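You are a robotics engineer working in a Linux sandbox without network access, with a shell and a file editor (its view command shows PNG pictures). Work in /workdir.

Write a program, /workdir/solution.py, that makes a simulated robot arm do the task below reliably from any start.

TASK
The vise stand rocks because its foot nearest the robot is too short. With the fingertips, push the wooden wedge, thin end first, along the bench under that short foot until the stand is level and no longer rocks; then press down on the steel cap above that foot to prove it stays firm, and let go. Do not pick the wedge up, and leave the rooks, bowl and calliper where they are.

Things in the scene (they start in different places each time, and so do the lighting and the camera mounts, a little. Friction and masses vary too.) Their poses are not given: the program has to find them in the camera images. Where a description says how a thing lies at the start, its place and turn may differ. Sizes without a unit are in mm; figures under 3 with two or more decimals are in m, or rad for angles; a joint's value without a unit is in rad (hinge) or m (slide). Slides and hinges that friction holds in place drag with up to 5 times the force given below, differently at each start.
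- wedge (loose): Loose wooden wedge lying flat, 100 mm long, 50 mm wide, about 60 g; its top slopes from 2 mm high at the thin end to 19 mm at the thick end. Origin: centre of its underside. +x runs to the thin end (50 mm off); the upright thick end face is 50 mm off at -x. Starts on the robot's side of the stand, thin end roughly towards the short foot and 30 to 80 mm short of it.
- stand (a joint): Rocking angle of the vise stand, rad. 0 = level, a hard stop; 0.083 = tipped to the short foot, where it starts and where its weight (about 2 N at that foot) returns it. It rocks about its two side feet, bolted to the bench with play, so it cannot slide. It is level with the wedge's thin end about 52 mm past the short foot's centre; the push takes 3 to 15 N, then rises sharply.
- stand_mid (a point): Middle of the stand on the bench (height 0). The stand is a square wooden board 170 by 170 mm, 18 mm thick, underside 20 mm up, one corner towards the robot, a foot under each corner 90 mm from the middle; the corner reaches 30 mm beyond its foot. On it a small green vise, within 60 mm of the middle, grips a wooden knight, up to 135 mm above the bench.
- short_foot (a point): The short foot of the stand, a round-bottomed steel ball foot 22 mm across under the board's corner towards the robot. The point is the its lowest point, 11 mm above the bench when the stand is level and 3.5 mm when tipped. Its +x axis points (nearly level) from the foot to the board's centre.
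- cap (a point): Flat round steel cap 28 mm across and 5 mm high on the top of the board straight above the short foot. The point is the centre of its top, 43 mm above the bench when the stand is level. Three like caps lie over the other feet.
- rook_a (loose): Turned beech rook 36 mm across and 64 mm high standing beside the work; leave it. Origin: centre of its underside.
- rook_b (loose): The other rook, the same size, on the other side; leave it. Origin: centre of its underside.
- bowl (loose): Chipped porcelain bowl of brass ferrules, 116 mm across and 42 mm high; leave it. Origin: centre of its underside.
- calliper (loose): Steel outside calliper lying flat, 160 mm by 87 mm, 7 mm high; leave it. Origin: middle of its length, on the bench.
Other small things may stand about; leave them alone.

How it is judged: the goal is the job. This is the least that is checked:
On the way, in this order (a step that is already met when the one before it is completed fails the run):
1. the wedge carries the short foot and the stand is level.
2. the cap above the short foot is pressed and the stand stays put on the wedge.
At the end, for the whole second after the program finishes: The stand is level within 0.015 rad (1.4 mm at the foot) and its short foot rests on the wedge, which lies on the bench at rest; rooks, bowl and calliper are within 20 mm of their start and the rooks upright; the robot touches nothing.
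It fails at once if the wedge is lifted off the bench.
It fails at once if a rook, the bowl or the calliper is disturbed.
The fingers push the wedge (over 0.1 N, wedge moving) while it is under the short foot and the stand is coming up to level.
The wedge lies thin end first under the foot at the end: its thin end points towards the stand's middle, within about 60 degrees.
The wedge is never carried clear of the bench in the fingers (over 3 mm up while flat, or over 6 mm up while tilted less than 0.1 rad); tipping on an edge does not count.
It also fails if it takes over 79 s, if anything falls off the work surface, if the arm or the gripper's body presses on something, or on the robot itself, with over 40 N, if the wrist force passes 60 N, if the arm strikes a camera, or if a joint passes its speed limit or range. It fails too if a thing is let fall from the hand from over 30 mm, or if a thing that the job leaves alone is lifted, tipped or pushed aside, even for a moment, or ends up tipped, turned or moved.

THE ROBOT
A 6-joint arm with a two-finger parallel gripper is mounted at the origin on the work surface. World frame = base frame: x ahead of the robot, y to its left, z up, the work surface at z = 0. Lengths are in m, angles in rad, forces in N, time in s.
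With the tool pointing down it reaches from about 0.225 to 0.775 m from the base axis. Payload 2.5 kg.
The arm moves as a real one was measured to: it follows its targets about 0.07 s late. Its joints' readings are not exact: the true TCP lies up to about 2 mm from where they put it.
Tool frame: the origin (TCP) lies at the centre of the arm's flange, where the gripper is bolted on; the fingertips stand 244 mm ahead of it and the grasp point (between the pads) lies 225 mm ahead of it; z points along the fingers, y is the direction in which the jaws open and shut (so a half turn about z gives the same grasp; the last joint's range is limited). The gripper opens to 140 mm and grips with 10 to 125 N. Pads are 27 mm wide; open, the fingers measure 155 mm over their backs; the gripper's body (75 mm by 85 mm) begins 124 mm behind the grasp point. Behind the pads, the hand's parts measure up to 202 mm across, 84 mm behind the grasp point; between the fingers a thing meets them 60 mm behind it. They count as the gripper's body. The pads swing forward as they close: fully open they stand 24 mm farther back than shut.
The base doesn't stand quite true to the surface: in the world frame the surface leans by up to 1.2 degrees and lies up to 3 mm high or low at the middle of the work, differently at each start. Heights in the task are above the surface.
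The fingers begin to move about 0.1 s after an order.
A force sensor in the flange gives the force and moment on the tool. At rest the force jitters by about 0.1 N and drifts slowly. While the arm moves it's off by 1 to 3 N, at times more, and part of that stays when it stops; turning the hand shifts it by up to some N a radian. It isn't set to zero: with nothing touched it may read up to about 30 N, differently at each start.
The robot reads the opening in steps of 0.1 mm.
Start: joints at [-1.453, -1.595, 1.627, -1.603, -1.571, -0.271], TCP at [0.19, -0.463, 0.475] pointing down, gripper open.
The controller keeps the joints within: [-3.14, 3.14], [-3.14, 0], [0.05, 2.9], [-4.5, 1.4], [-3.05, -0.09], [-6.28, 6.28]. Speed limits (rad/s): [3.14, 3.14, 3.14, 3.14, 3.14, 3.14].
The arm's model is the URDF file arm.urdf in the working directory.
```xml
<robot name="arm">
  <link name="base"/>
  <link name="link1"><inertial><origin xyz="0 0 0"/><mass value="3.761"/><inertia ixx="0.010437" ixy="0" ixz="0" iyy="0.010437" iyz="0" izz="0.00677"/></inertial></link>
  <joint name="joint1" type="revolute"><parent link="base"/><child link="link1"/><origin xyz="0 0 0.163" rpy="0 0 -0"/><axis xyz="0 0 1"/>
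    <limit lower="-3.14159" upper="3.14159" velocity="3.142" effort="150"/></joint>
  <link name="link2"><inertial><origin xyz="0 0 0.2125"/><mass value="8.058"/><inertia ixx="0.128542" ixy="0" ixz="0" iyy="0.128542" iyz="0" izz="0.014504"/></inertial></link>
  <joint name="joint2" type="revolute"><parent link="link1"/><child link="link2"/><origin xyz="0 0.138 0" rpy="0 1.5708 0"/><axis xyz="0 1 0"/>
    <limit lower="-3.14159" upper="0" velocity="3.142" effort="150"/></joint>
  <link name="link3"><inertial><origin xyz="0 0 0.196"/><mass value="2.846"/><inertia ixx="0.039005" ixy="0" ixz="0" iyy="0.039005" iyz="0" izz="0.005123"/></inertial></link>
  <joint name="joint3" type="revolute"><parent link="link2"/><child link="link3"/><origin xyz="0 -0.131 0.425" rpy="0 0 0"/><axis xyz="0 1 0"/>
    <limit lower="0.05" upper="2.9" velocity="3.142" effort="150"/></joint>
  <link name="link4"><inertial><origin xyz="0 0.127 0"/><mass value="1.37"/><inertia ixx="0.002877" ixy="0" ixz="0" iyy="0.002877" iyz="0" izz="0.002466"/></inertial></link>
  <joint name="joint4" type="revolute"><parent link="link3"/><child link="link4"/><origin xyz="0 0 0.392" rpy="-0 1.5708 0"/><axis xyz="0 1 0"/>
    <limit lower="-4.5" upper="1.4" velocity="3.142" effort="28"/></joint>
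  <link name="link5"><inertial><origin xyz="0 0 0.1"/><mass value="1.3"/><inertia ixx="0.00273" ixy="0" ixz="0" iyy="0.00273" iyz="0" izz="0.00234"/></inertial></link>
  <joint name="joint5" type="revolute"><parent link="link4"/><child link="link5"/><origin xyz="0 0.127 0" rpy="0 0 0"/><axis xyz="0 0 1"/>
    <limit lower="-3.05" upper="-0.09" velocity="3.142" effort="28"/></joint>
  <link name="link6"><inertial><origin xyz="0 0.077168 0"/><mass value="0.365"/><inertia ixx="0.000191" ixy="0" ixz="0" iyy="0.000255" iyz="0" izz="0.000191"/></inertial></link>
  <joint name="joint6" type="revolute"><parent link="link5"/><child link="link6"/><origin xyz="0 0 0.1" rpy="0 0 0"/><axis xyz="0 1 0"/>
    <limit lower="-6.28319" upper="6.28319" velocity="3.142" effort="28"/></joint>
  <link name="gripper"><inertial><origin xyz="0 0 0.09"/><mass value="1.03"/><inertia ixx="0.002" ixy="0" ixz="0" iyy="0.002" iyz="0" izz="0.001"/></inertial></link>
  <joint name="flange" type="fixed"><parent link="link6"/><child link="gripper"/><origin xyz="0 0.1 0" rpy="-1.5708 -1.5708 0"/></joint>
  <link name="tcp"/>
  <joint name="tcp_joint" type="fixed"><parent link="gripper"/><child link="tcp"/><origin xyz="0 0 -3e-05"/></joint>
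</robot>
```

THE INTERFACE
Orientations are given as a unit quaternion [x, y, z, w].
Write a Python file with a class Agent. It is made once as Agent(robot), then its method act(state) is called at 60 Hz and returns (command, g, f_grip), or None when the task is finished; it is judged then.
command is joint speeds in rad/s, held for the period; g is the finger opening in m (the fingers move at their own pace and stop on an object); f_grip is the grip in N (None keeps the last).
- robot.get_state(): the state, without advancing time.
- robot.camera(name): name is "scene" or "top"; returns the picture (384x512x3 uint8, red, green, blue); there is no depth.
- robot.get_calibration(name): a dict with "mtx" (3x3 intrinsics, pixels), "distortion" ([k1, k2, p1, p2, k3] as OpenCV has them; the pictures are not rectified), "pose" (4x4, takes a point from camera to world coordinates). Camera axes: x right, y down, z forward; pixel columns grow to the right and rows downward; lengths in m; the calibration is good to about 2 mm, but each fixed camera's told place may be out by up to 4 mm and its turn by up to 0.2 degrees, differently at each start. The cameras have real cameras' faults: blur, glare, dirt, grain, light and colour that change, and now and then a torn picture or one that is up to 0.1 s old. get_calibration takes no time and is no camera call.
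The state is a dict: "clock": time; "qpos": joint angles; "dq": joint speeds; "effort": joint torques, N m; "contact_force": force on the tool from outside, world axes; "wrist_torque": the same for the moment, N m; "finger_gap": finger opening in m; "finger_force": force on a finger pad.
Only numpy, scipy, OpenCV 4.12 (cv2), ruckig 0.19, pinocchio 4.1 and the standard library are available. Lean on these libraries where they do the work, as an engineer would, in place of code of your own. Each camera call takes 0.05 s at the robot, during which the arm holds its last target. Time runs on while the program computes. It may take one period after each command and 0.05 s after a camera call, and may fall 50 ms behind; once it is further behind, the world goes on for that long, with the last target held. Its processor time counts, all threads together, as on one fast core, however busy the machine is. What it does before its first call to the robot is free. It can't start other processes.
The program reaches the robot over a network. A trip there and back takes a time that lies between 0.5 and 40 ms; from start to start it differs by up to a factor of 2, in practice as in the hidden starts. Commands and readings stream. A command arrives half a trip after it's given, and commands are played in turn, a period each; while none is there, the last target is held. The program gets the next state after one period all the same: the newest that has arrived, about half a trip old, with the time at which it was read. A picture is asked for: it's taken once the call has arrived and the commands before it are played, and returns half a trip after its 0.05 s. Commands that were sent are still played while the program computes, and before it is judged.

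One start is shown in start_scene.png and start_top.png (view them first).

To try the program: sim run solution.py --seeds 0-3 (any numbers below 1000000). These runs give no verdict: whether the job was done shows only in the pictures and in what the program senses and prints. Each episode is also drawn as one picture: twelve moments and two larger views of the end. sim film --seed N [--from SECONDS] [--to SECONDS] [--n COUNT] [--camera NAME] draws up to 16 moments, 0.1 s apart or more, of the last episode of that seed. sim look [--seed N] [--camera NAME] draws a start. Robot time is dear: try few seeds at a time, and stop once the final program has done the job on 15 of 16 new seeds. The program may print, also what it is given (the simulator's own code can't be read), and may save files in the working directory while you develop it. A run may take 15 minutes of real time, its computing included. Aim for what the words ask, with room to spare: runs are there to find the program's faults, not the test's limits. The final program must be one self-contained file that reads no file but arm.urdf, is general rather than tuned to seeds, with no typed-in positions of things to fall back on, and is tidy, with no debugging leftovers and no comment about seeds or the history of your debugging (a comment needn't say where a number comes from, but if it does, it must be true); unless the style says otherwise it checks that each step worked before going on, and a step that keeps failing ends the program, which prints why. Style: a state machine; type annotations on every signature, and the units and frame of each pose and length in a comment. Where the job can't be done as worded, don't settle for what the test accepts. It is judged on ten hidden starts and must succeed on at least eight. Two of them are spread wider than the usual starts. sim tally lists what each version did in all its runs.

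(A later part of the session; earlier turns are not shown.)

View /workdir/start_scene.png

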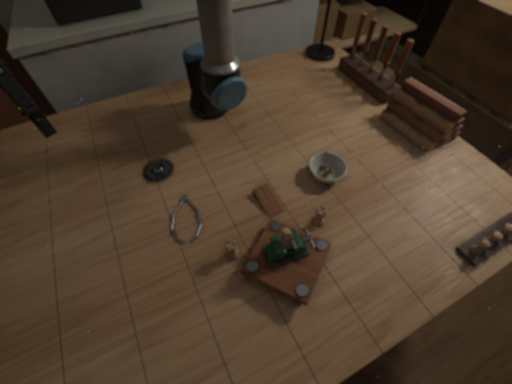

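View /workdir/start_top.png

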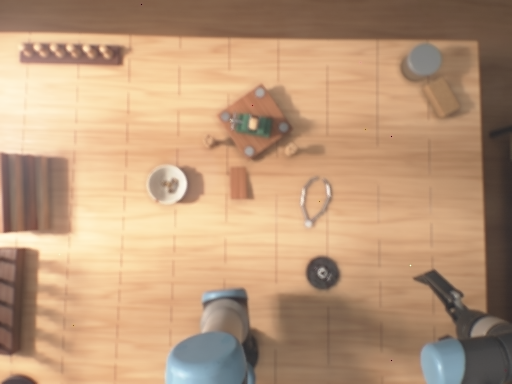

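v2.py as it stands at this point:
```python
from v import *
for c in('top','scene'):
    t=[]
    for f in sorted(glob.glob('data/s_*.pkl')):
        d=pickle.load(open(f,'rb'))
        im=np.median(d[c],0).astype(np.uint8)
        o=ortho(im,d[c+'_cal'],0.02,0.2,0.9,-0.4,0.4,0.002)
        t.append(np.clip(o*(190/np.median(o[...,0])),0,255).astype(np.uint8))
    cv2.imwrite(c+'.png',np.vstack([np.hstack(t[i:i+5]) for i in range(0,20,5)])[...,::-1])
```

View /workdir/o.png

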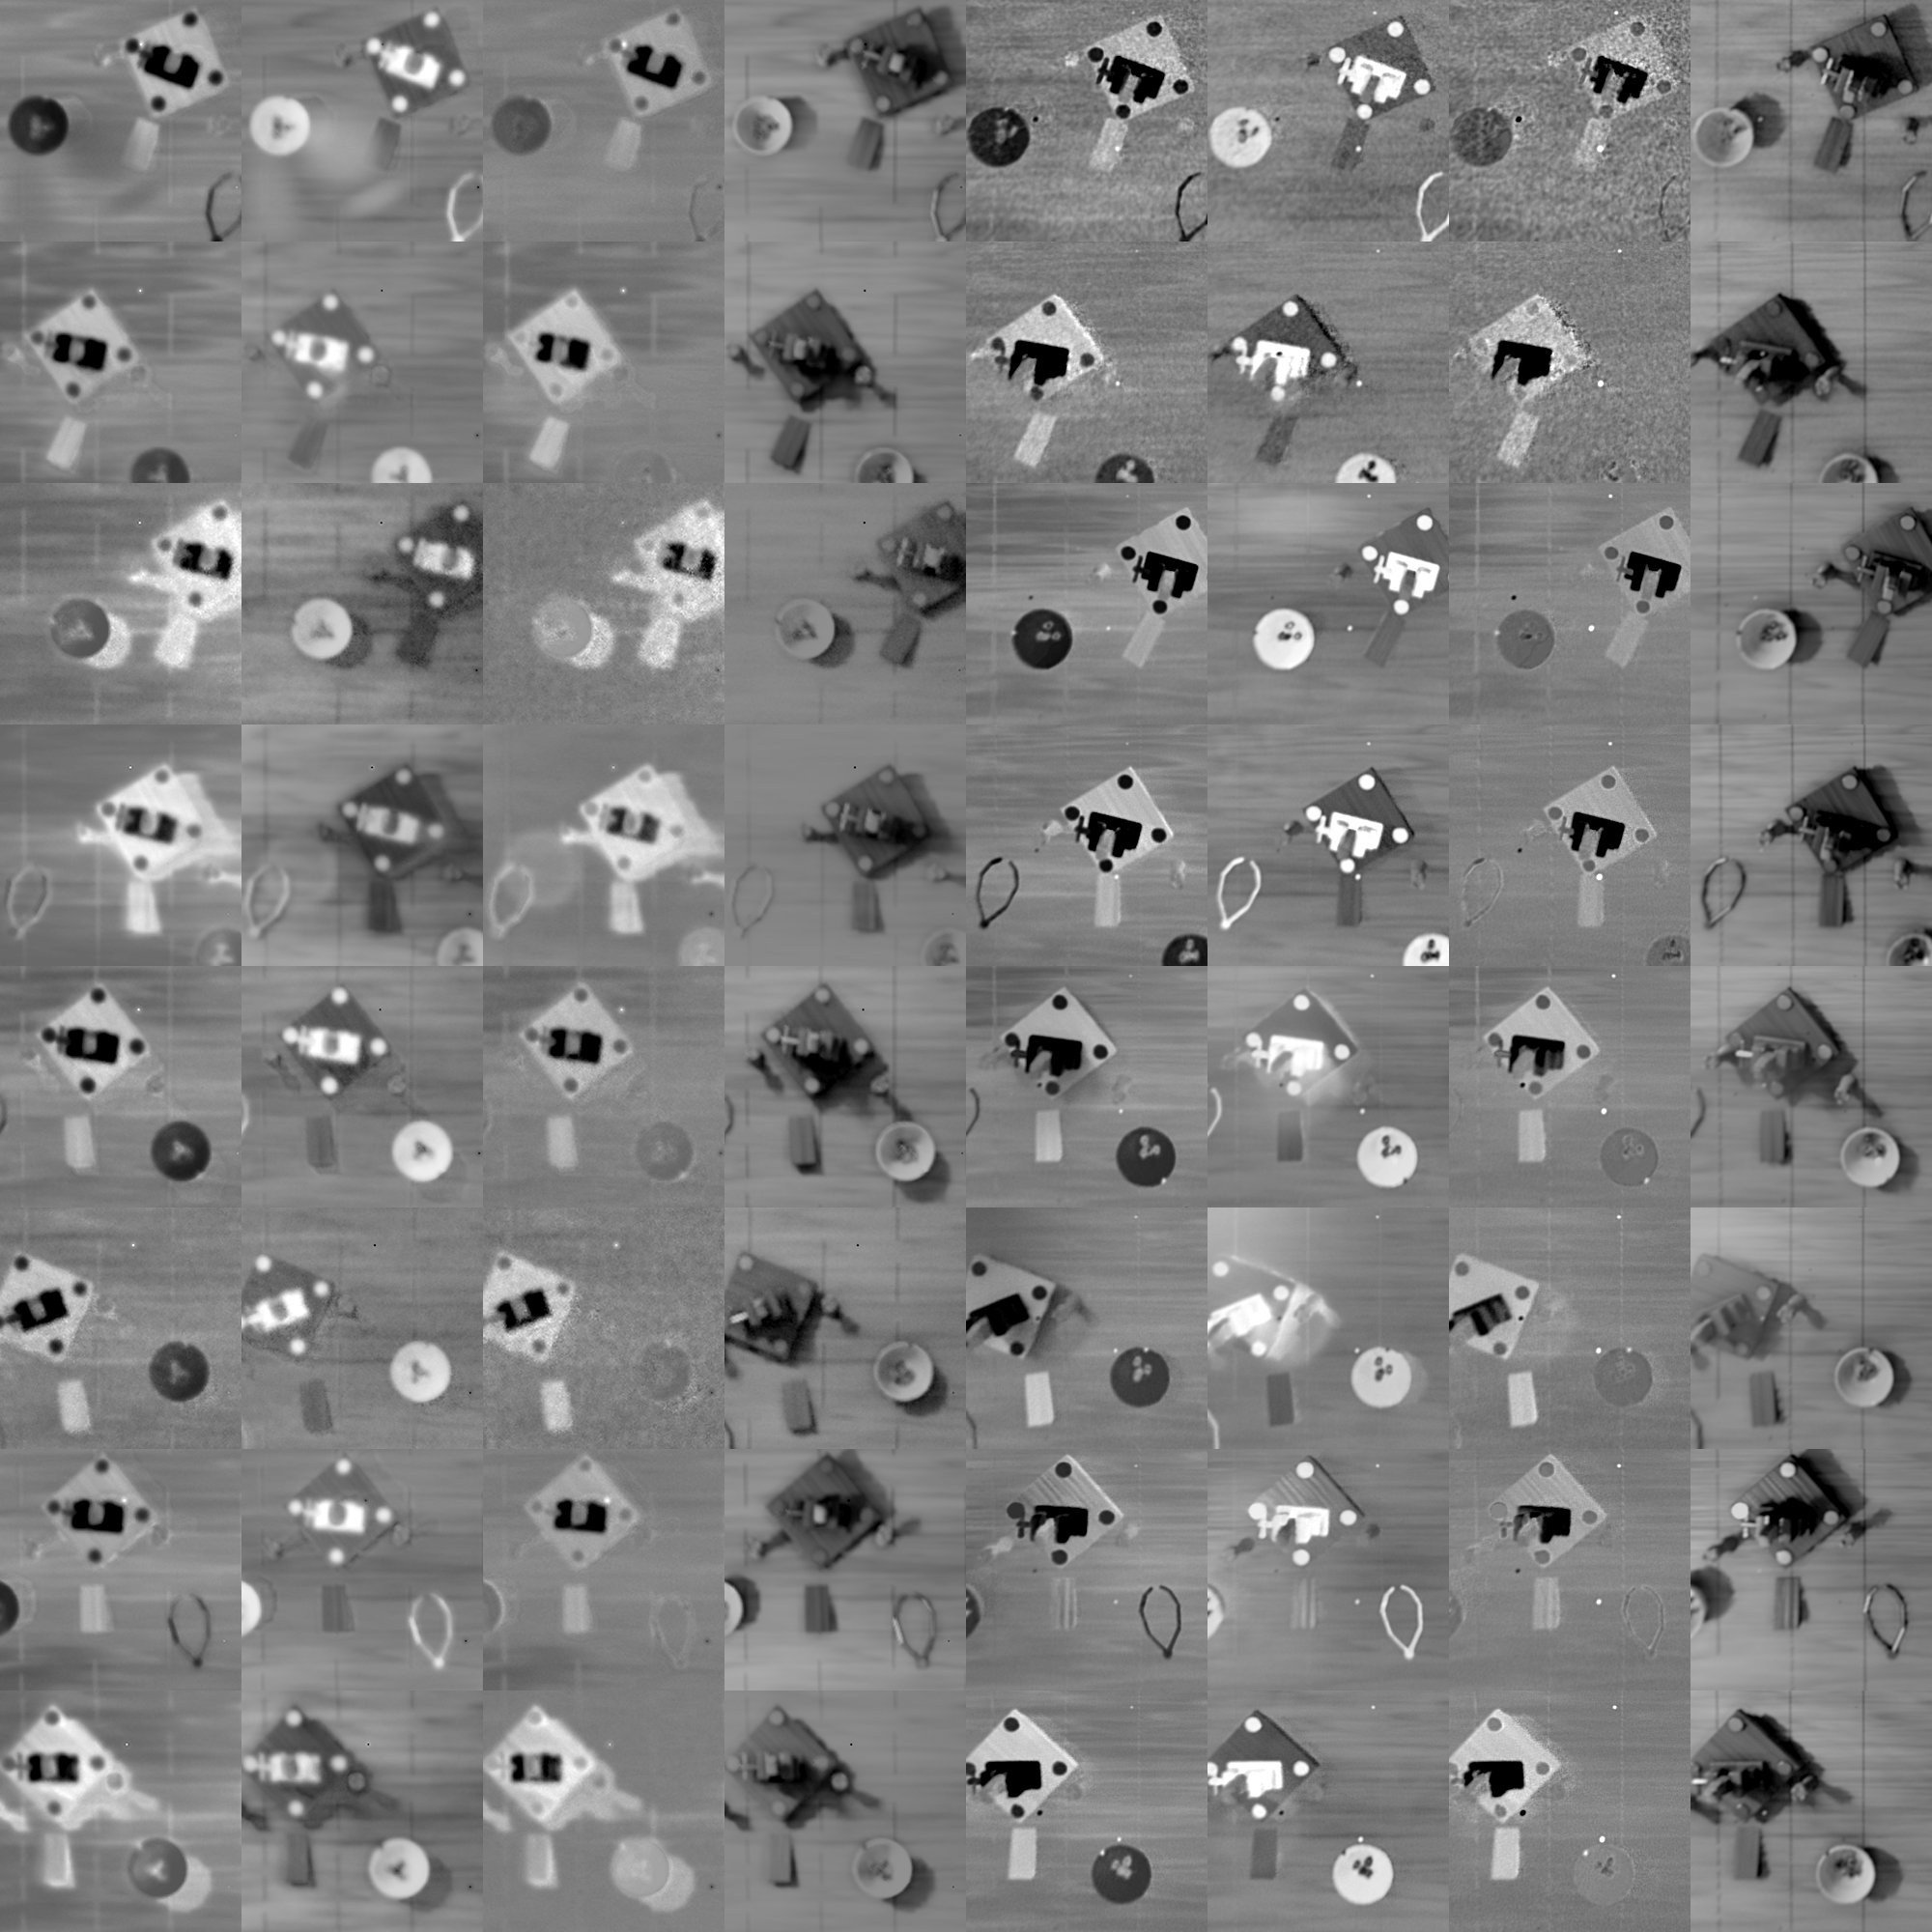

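```bash
cd /workdir; cat > part1.py <<'E'
"""Push the wedge under the stand's short foot, then prove the stand firm by pressing its cap.

Units: lengths in m, angles in rad, forces in N, time in s, unless a comment says otherwise.
Frames:
  world  the robot's base: x ahead, y left, z up.
  stand  origin on the bench under the board's middle, x from the short foot to the middle, z up.
  wedge  origin at the centre of its underside, x to the thin end, z up.
A "planar pose" is [x m, y m, heading rad] of a frame in the world frame.
A "tip pose" is [x m, y m, z m, heading rad] in the world frame: the place of the shut fingertips,
with the tool pointing down and the jaws opening across the heading.
"""
from collections.abc import Callable, Generator
from dataclasses import dataclass, field
from enum import Enum, auto

import cv2
import numpy as np
import pinocchio as pin
from ruckig import InputParameter, Ruckig, Trajectory
from scipy.ndimage import map_coordinates
from scipy.optimize import least_squares, minimize
from scipy.special import expit

Array = np.ndarray

# The things, m.
WEDGE_LENGTH, WEDGE_WIDTH = 0.100, 0.050
WEDGE_THIN, WEDGE_THICK = 0.002, 0.019
WEDGE_CENTROID = 0.0365  # from the thick end face to the centre of mass
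WEDGE_CORNERS = np.array([[end * WEDGE_LENGTH / 2, side * WEDGE_WIDTH / 2, z]  # wedge frame
                          for end, top in ((1, WEDGE_THIN), (-1, WEDGE_THICK))
                          for side in (1, -1) for z in (0.0, top)])
FOOT_OFFSET = 0.090  # from the stand's middle to each foot
BOARD_CORNER = 0.120  # from the stand's middle to each corner
BOARD_HEIGHTS = (0.020, 0.038)  # underside and top above the bench, stand level
CAP_RADIUS, CAP_HEIGHT = 0.014, 0.043  # height above the bench, stand level
LEVEL_DEPTH = 0.052  # the thin end is about this far past the foot when the stand is level
TIPPED = 0.083  # rad, the stand's rocking angle at the start
CORNER_DIRECTIONS = np.array([[-1.0, 0.0], [0.0, 1.0], [1.0, 0.0], [0.0, -1.0]])  # stand frame

# Vision.
CAMERAS = ("top", "scene")
FRAMES = 5  # pictures per camera and look
SEARCH_X, SEARCH_Y = (0.15, 0.95), (-0.60, 0.60)  # m, world: the bench ahead of the robot
CELL = 0.003  # m, grid of the coarse searches
MIN_CAP_SCORE = 0.25  # least mean rim contrast (0 to 1) that counts as the four caps
MIN_WEDGE_SCORE = 0.55  # least correlation of outline and picture that counts as the wedge


class StepFailed(Exception):
    """A step did not do what it was meant to do."""


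def unit(heading: float) -> Array:
    """Level unit vector at a heading (rad)."""
    return np.array([np.cos(heading), np.sin(heading)])


def bearing(vector: Array) -> float:
    """Heading (rad) of a vector."""
    return float(np.arctan2(vector[1], vector[0]))


def wrap(angle: float) -> float:
    """The same angle (rad) within a half turn of zero."""
    return float((angle + np.pi) % (2 * np.pi) - np.pi)


def turn(angle: float) -> Array:
    """2x2 rotation by an angle (rad)."""
    return np.column_stack([unit(angle), unit(angle + np.pi / 2)])


def place(points: Array, pose: Array, height: float) -> Array:
    """World places (m) of Nx3 points (m) of a frame at a planar pose and a world height (m)."""
    return np.column_stack([points[:, :2] @ turn(pose[2]).T + pose[:2], points[:, 2] + height])


def rocked(points: Array, tilt: float) -> Array:
    """Nx3 points (m, stand frame) of the level stand after tipping (rad) to the short foot."""
    result = points.copy()
    result[:, [0, 2]] = points[:, [0, 2]] @ turn(tilt).T
    return result


def short_foot(stand: Array) -> Array:
    """World xy (m) of the short foot of a level stand at a planar pose."""
    return stand[:2] - FOOT_OFFSET * unit(stand[2])


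def level_grid(xs: Array, ys: Array, z: float) -> Array:
    """Points (m, world) of a level grid, indexed [x, y]."""
    return np.stack(np.meshgrid(xs, ys, [z], indexing="ij"), axis=-1)[:, :, 0]


@dataclass
class View:
    """One camera's picture as redness, log(red / green), in which shadows nearly vanish.

    The board and the wedge are redder than the bench; the caps and the vise are less red.
    """

    calibration: dict[str, Array]
    redness: Array
    clipped: Array  # 1 where the red channel is overexposed
    shift: Array = field(default_factory=lambda: np.zeros(3))  # m, world: seen minus agreed place

    @classmethod
    def of(cls, frames: list[Array], calibration: dict[str, Array]) -> "View":
        """Merge pictures of a still scene; medians remove grain, tears and bad pixels."""
        picture = np.median(frames, axis=0).astype(np.float32)
        redness = np.log((picture[..., 0] + 4) / (picture[..., 1] + 4))
        clipped = (picture[..., 0] > 245).astype(np.float32)
        return cls(calibration, cv2.medianBlur(redness, 3), clipped)

    def project(self, points: Array) -> Array:
        """Pixels [column, row] of points (m, world)."""
        pose = self.calibration["pose"]
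        local = (points.reshape(-1, 3) + self.shift - pose[:3, 3]) @ pose[:3, :3]  # m, camera frame
        pixels, _ = cv2.projectPoints(local, np.zeros(3), np.zeros(3),
                                      self.calibration["mtx"], self.calibration["distortion"])
        return pixels.reshape(*points.shape[:-1], 2)

    def sample(self, image: Array, points: Array) -> Array:
        """Values of one of this view's images at points (m, world)."""
        pixels = self.project(points)
        return map_coordinates(image, [pixels[..., 1], pixels[..., 0]], order=1, mode="nearest")

    def outside(self, corners: Array, pixels: Array) -> Array:
        """How far (pixels) each pixel is outside the outline of a convex body (m, world)."""
        hull = self.project(corners)
        hull = hull[cv2.convexHull(hull.astype(np.float32), returnPoints=False).ravel()]
        normals = (np.roll(hull, -1, axis=0) - hull) @ turn(np.pi / 2)
        normals /= np.linalg.norm(normals, axis=1, keepdims=True)
        return np.max(pixels @ normals.T - np.sum(hull * normals, axis=1), axis=-1)


def search_stand(views: list[View], bench: float) -> Array:
    """Rough planar pose of the stand: four grey discs on red wood around something green.

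    Its x axis starts from the corner nearest the robot. `bench` is a world height (m).
    """
    grid = level_grid(np.arange(*SEARCH_X, CELL), np.arange(*SEARCH_Y, CELL), bench + CAP_HEIGHT)
    radius = CELL * np.hypot(*np.mgrid[-7:8, -7:8])  # m, from a cap's centre
    disc, ring = radius < 0.8 * CAP_RADIUS, np.abs(radius / CAP_RADIUS - 1.3) < 0.2
    caps, green = np.zeros((2, *grid.shape[:2]))
    for view in views:
        plan = view.sample(view.redness, grid)
        plan -= np.median(plan)
        contrast = cv2.filter2D(plan, -1, ring / ring.sum() - disc / disc.sum())
        caps += np.clip(contrast / 0.2, -1, 1)
        green += np.clip(-cv2.blur(plan, (21, 21)) / 0.1, 0, 1)
    best_score, best = -np.inf, np.zeros(3)
    for heading in np.arange(0, np.pi / 2, 0.04):
        steps = np.rint(CORNER_DIRECTIONS @ turn(heading).T * FOOT_OFFSET / CELL).astype(int)
        score = green + sum(np.roll(caps, -step, axis=(0, 1)) for step in steps)
        if score.max() > best_score:
            middle = grid.reshape(-1, 3)[score.argmax(), :2]
            heading = bearing(middle) + wrap(4 * (heading - bearing(middle))) / 4
            best_score, best = score.max(), np.append(middle, heading)
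    return best


def fit_stand(views: list[View], guess: Array, bench: float, tilt: float) -> Array:
    """Planar pose of the stand from its caps' rims; also shifts the views to agree on it.

    `guess` is a planar pose, `bench` a world height (m), `tilt` the rocking angle (rad).
    """
    spokes = unit(np.linspace(0, 2 * np.pi, 20, endpoint=False)).T
    rims = np.concatenate([FOOT_OFFSET * corner + (CAP_RADIUS + margin) * spokes  # m, stand frame
                           for margin in (0.004, -0.004) for corner in CORNER_DIRECTIONS])
    rims = rocked(np.column_stack([rims, np.full(len(rims), CAP_HEIGHT)]), tilt)

    def cost(pose: Array, view: View) -> float:
        wood, steel = view.sample(view.redness, place(rims, pose, bench)).reshape(2, -1)
        return -float(np.mean(np.tanh((wood - steel) / 0.2)))

    simplex = guess + np.vstack([np.zeros(3), np.diag([0.005, 0.005, 0.05])])
    seen = []
    for view in views:
        view.shift = np.zeros(3)
        fit = minimize(cost, guess, args=(view,), method="Nelder-Mead",
                       options={"initial_simplex": simplex, "xatol": 1e-4, "fatol": 1e-4})
        DBG.append(('cap', round(-fit.fun,2), np.round((fit.x-guess)*1000,1)))
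        if -fit.fun > MIN_CAP_SCORE:
            seen.append((view, fit.x))
    if not seen:
        raise StepFailed("neither camera shows the stand's four caps")
    stand = np.mean([pose for _, pose in seen], axis=0)
    for view, pose in seen:
        view.shift[:2] = pose[:2] - stand[:2]
    return stand


def board_corners(stand: Array, bench: float, tilt: float) -> Array:
    """The board's corners (m, world) for a planar pose, bench height (m) and tilt (rad)."""
    corners = [[*(BOARD_CORNER * d), z] for d in CORNER_DIRECTIONS for z in BOARD_HEIGHTS]
    return place(rocked(np.array(corners), tilt), stand, bench)


def search_wedge(views: list[View], stand: Array, board: Array, bench: float) -> Array:
    """Rough planar pose of the wedge: a red oblong on the robot's side that points at the stand.

    `stand` is a planar pose, `board` its corners (m, world), `bench` a world height (m).
    """
    span = np.arange(-0.36, 0.36, CELL)  # m, around the stand's middle
    grid = level_grid(stand[0] + span, stand[1] + span, bench + (WEDGE_THIN + WEDGE_THICK) / 2)
    plan = np.zeros(grid.shape[:2])
    for view in views:
        redness = view.sample(view.redness, grid)
        visible = view.outside(board, view.project(grid)) > 2
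        plan += np.clip(redness - np.median(redness), -0.05, 0.15) * visible
    to_stand = stand[:2] - grid[..., :2]  # m, world axes
    distance = np.linalg.norm(to_stand, axis=-1)
    possible = (distance > 0.14) & (distance < 0.29) & (to_stand @ stand[:2] > 0)
    cells = CELL * np.moveaxis(np.mgrid[-25:26, -25:26], 0, -1)  # m, from the wedge's centre
    best_score, best = -np.inf, np.zeros(3)
    for heading in bearing(stand) + np.arange(-1.6, 1.6, 0.1):
        beyond = np.max(np.abs(cells @ turn(heading)) - [WEDGE_LENGTH / 2, WEDGE_WIDTH / 2], axis=-1)
        body, border = beyond < 0, (beyond > 0) & (beyond < 0.015)
        score = cv2.filter2D(plan, -1, body / body.sum() - border / border.sum())
        score[~possible | (to_stand @ unit(heading) < 0.5 * distance)] = -np.inf
        if score.max() > best_score:
            best_score = score.max()
            best = np.append(grid.reshape(-1, 3)[score.argmax(), :2], heading)
    return best


def fit_wedge(views: list[View], guess: Array, board: Array, bench: float) -> Array:
    """Planar pose of the wedge, from its outline wherever the board does not hide it.

    `guess` is a planar pose, `board` the board's corners (m, world), `bench` a world height (m).
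    """
    surround = place(WEDGE_CORNERS * [1.5, 2.0, 1.0], guess, bench)  # m, world
    patches = []
    for view in views:
        rows, columns = np.indices(view.redness.shape)
        pixels = np.column_stack([columns.ravel(), rows.ravel()])
        pixels = pixels[view.outside(surround, pixels) < 0]
        pixels = pixels[view.outside(board, pixels) > 2.5]
        if len(pixels) > 100:
            index = (pixels[:, 1], pixels[:, 0])
            # On an overexposed bench the wedge's shadow looks as red as the wedge.
            trust = max(0.25, 1 - 2 * view.clipped[index].mean())
            shading, _ = np.linalg.qr(np.column_stack([np.ones(len(pixels)), pixels]))
            patches.append((view, pixels, shading, pattern(view.redness[index], shading), trust))
    if not patches:
        raise StepFailed("the wedge is out of sight of both cameras")

    def outline(pose: Array, view: View, pixels: Array, shading: Array) -> Array:
        return pattern(expit(-view.outside(place(WEDGE_CORNERS, pose, bench), pixels) / 0.7), shading)

    def residuals(pose: Array) -> Array:
        return np.concatenate([trust * (outline(pose, *patch) - seen) for *patch, seen, trust in patches])

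    wedge = least_squares(residuals, guess, x_scale=[0.01, 0.01, 0.2],
                          bounds=(guess - [0.03, 0.03, 0.6], guess + [0.03, 0.03, 0.6])).x
    DBG.append(('wedge', [(round(float(outline(wedge, *patch) @ seen),2), round(float(t),2)) for *patch, seen, t in patches]))
    if max(outline(wedge, *patch) @ seen for *patch, seen, _ in patches) < MIN_WEDGE_SCORE:
        raise StepFailed("neither camera shows the wedge's outline")
    return wedge


def pattern(values: Array, shading: Array) -> Array:
    """Pixel values without their part in an orthonormal shading basis, scaled to unit length."""
    rest = values - shading @ (shading.T @ values)
    return rest / (np.linalg.norm(rest) + 1e-9)


def find_things(views: list[View], bench: float) -> tuple[Array, Array]:
    """Planar poses of the tipped stand and of the wedge on a bench at a world height (m)."""
    stand = search_stand(views, bench)
    wedge = search_wedge(views, stand, board_corners(stand, bench, 0.0), bench)
    # Two corners can be about as near the robot; the short foot is the one the wedge lies before.
    approach = bearing(stand[:2] - wedge[:2])
    stand[2] = approach + wrap(4 * (stand[2] - approach)) / 4
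    stand = fit_stand(views, stand, bench, TIPPED)
    return stand, fit_wedge(views, wedge, board_corners(stand, bench, TIPPED), bench)

DBG=[]
E
cat > tv.py <<'E'
import os; os.environ['OMP_NUM_THREADS']='1'
from part1 import *
import pickle,glob,time
np.set_printoptions(precision=3,suppress=True,linewidth=200)
t=[]
for f in sorted(glob.glob('data/s_*.pkl')):
    d=pickle.load(open(f,'rb')); DBG.clear(); t0=time.process_time()
    vs=[View.of(d[c],d[c+'_cal']) for c in CAMERAS]
    s,w=find_things(vs,0.)
    rel=turn(w[2]).T@(short_foot(s)-w[:2])
    print(f[-7:-4],'%.1fs'%(time.process_time()-t0),s,'gap %.0f lat %.0f dth %.0f'%(rel[0]*1e3-50,rel[1]*1e3,np.degrees(w[2]-s[2])),DBG[0][1],DBG[1][1],DBG[0][2]-DBG[1][2],DBG[2][1])
    for v,c in zip(vs,CAMERAS):
        im=np.median(d[c],0); ctr=v.project(np.array([[*(short_foot(s)-.015*unit(s[2])),0.02]]))[0].astype(int)-62
        im=im[ctr[1]:ctr[1]+124,ctr[0]:ctr[0]+124] ; ctr=ctr-18
        im=np.median(d[c],0)[ctr[1]:ctr[1]+160,ctr[0]:ctr[0]+160]
        im=cv2.resize(np.clip(im*200/np.median(im[...,0]),0,255).astype(np.uint8),(400,400),interpolation=cv2.INTER_CUBIC)
        P=lambda p:np.rint((v.project(p)-ctr+.5)*2.5-.5).astype(np.int32)
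        cv2.polylines(im,[cv2.convexHull(P(place(WEDGE_CORNERS,w,0))),cv2.convexHull(P(board_corners(s,0,TIPPED)))],True,(0,0,255))
        for p in P(place(rocked(np.c_[CORNER_DIRECTIONS*.09,[.043]*4],TIPPED),s,0)): cv2.circle(im,tuple(map(int,p)),2,(255,0,0),-1)
        t.append(im)
for k in (0,1): cv2.imwrite('o%d.png'%k,np.vstack([np.hstack(t[i:i+4]) for i in range(20*k,20*k+20,4)])[...,::-1])
E
python tv.py
```

View /workdir/o1.png

```text
000 0.6s [ 0.697 -0.13  -0.364] gap 36 lat -10 dth 5 0.67 0.87 [ 6.3  1.9 -3.9] [(0.88, 1.0), (0.91, 1.0)]
001 0.5s [0.608 0.23  0.581] gap 60 lat -17 dth 2 0.61 0.69 [-8.4 10.8 22.7] [(0.96, 1.0), (0.97, 1.0)]
002 0.5s [ 0.69   0.001 -0.373] gap 45 lat 22 dth -5 0.58 0.84 [ 4.9 -0.5 -6.1] [(0.97, 1.0), (0.93, 1.0)]
003 0.7s [ 0.649 -0.084 -0.229] gap 54 lat -18 dth 13 0.57 0.76 [-1.  -2.  -2.4] [(0.92, 1.0), (0.9, 1.0)]
004 0.7s [ 0.701 -0.073 -0.422] gap 54 lat -36 dth 14 0.55 0.83 [-1.4 -2.2 -2.6] [(0.92, 1.0), (0.95, 1.0)]
005 0.7s [ 0.614  0.06  -0.186] gap 59 lat 25 dth -11 0.48 0.71 [-2.   1.3 -8.3] [(0.96, 1.0), (0.96, 1.0)]
006 0.5s [ 0.628 -0.041 -0.056] gap 49 lat -16 dth 5 0.59 0.75 [-2.9 -2.8 -1.9] [(0.96, 1.0), (0.97, 1.0)]
007 0.5s [ 0.628 -0.082 -0.655] gap 41 lat 10 dth 6 0.65 0.75 [ 0.1 -1.6 -4. ] [(0.94, 1.0), (0.69, 1.0)]
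008 0.6s [ 0.642 -0.024 -0.063] gap 58 lat 22 dth -9 0.66 0.8 [-6.1  1.   0.3] [(0.94, 1.0), (0.93, 0.99)]
009 0.6s [ 0.674 -0.197 -0.27 ] gap 42 lat 8 dth -13 0.59 0.9 [4.8 0.5 2.9] [(0.81, 0.29), (0.92, 1.0)]
010 0.5s [ 0.695 -0.037 -0.486] gap 72 lat -3 dth -2 0.61 0.86 [-3.2 -3.  -4.1] [(0.96, 1.0), (0.96, 1.0)]
011 0.5s [ 0.634 -0.084 -0.243] gap 38 lat -5 dth 15 0.5 0.89 [-4.5  2.4 -2.2] [(0.83, 0.25), (0.95, 1.0)]
012 0.5s [ 0.675  0.035 -0.127] gap 63 lat -32 dth 12 0.69 0.75 [-1.6  3.4  4.2] [(0.95, 1.0), (0.94, 1.0)]
013 0.5s [ 0.707 -0.008  0.018] gap 36 lat -22 dth 11 0.63 0.88 [2.8 2.9 2.8] [(0.94, 1.0), (0.96, 1.0)]
014 0.5s [ 0.646 -0.124  0.42 ] gap 54 lat -10 dth -0 0.59 0.8 [-1.3  1.6  2.5] [(0.96, 1.0), (0.91, 1.0)]
015 0.5s [ 0.661  0.129 -0.414] gap 71 lat -8 dth -1 0.59 0.7 [-1.3  4.8 -0.2] [(0.94, 1.0), (0.98, 1.0)]
016 0.5s [0.63  0.149 0.382] gap 76 lat 12 dth -13 0.65 0.61 [-5.7 -3.1  6.2] [(0.96, 1.0), (0.97, 1.0)]
017 0.5s [ 0.703  0.024 -0.085] gap 58 lat -12 dth 9 0.53 0.65 [-6.2  3.8 -5.6] [(0.97, 1.0), (0.67, 1.0)]
018 0.5s [0.679 0.117 0.012] gap 53 lat -5 dth -1 0.51 0.82 [-2.5  0.5  1.2] [(0.61, 0.25), (0.98, 1.0)]
019 0.6s [ 0.68   0.14  -0.237] gap 44 lat -8 dth -1 0.63 0.76 [ 4.8  1.  -3.8] [(0.93, 1.0), (0.92, 1.0)]
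```

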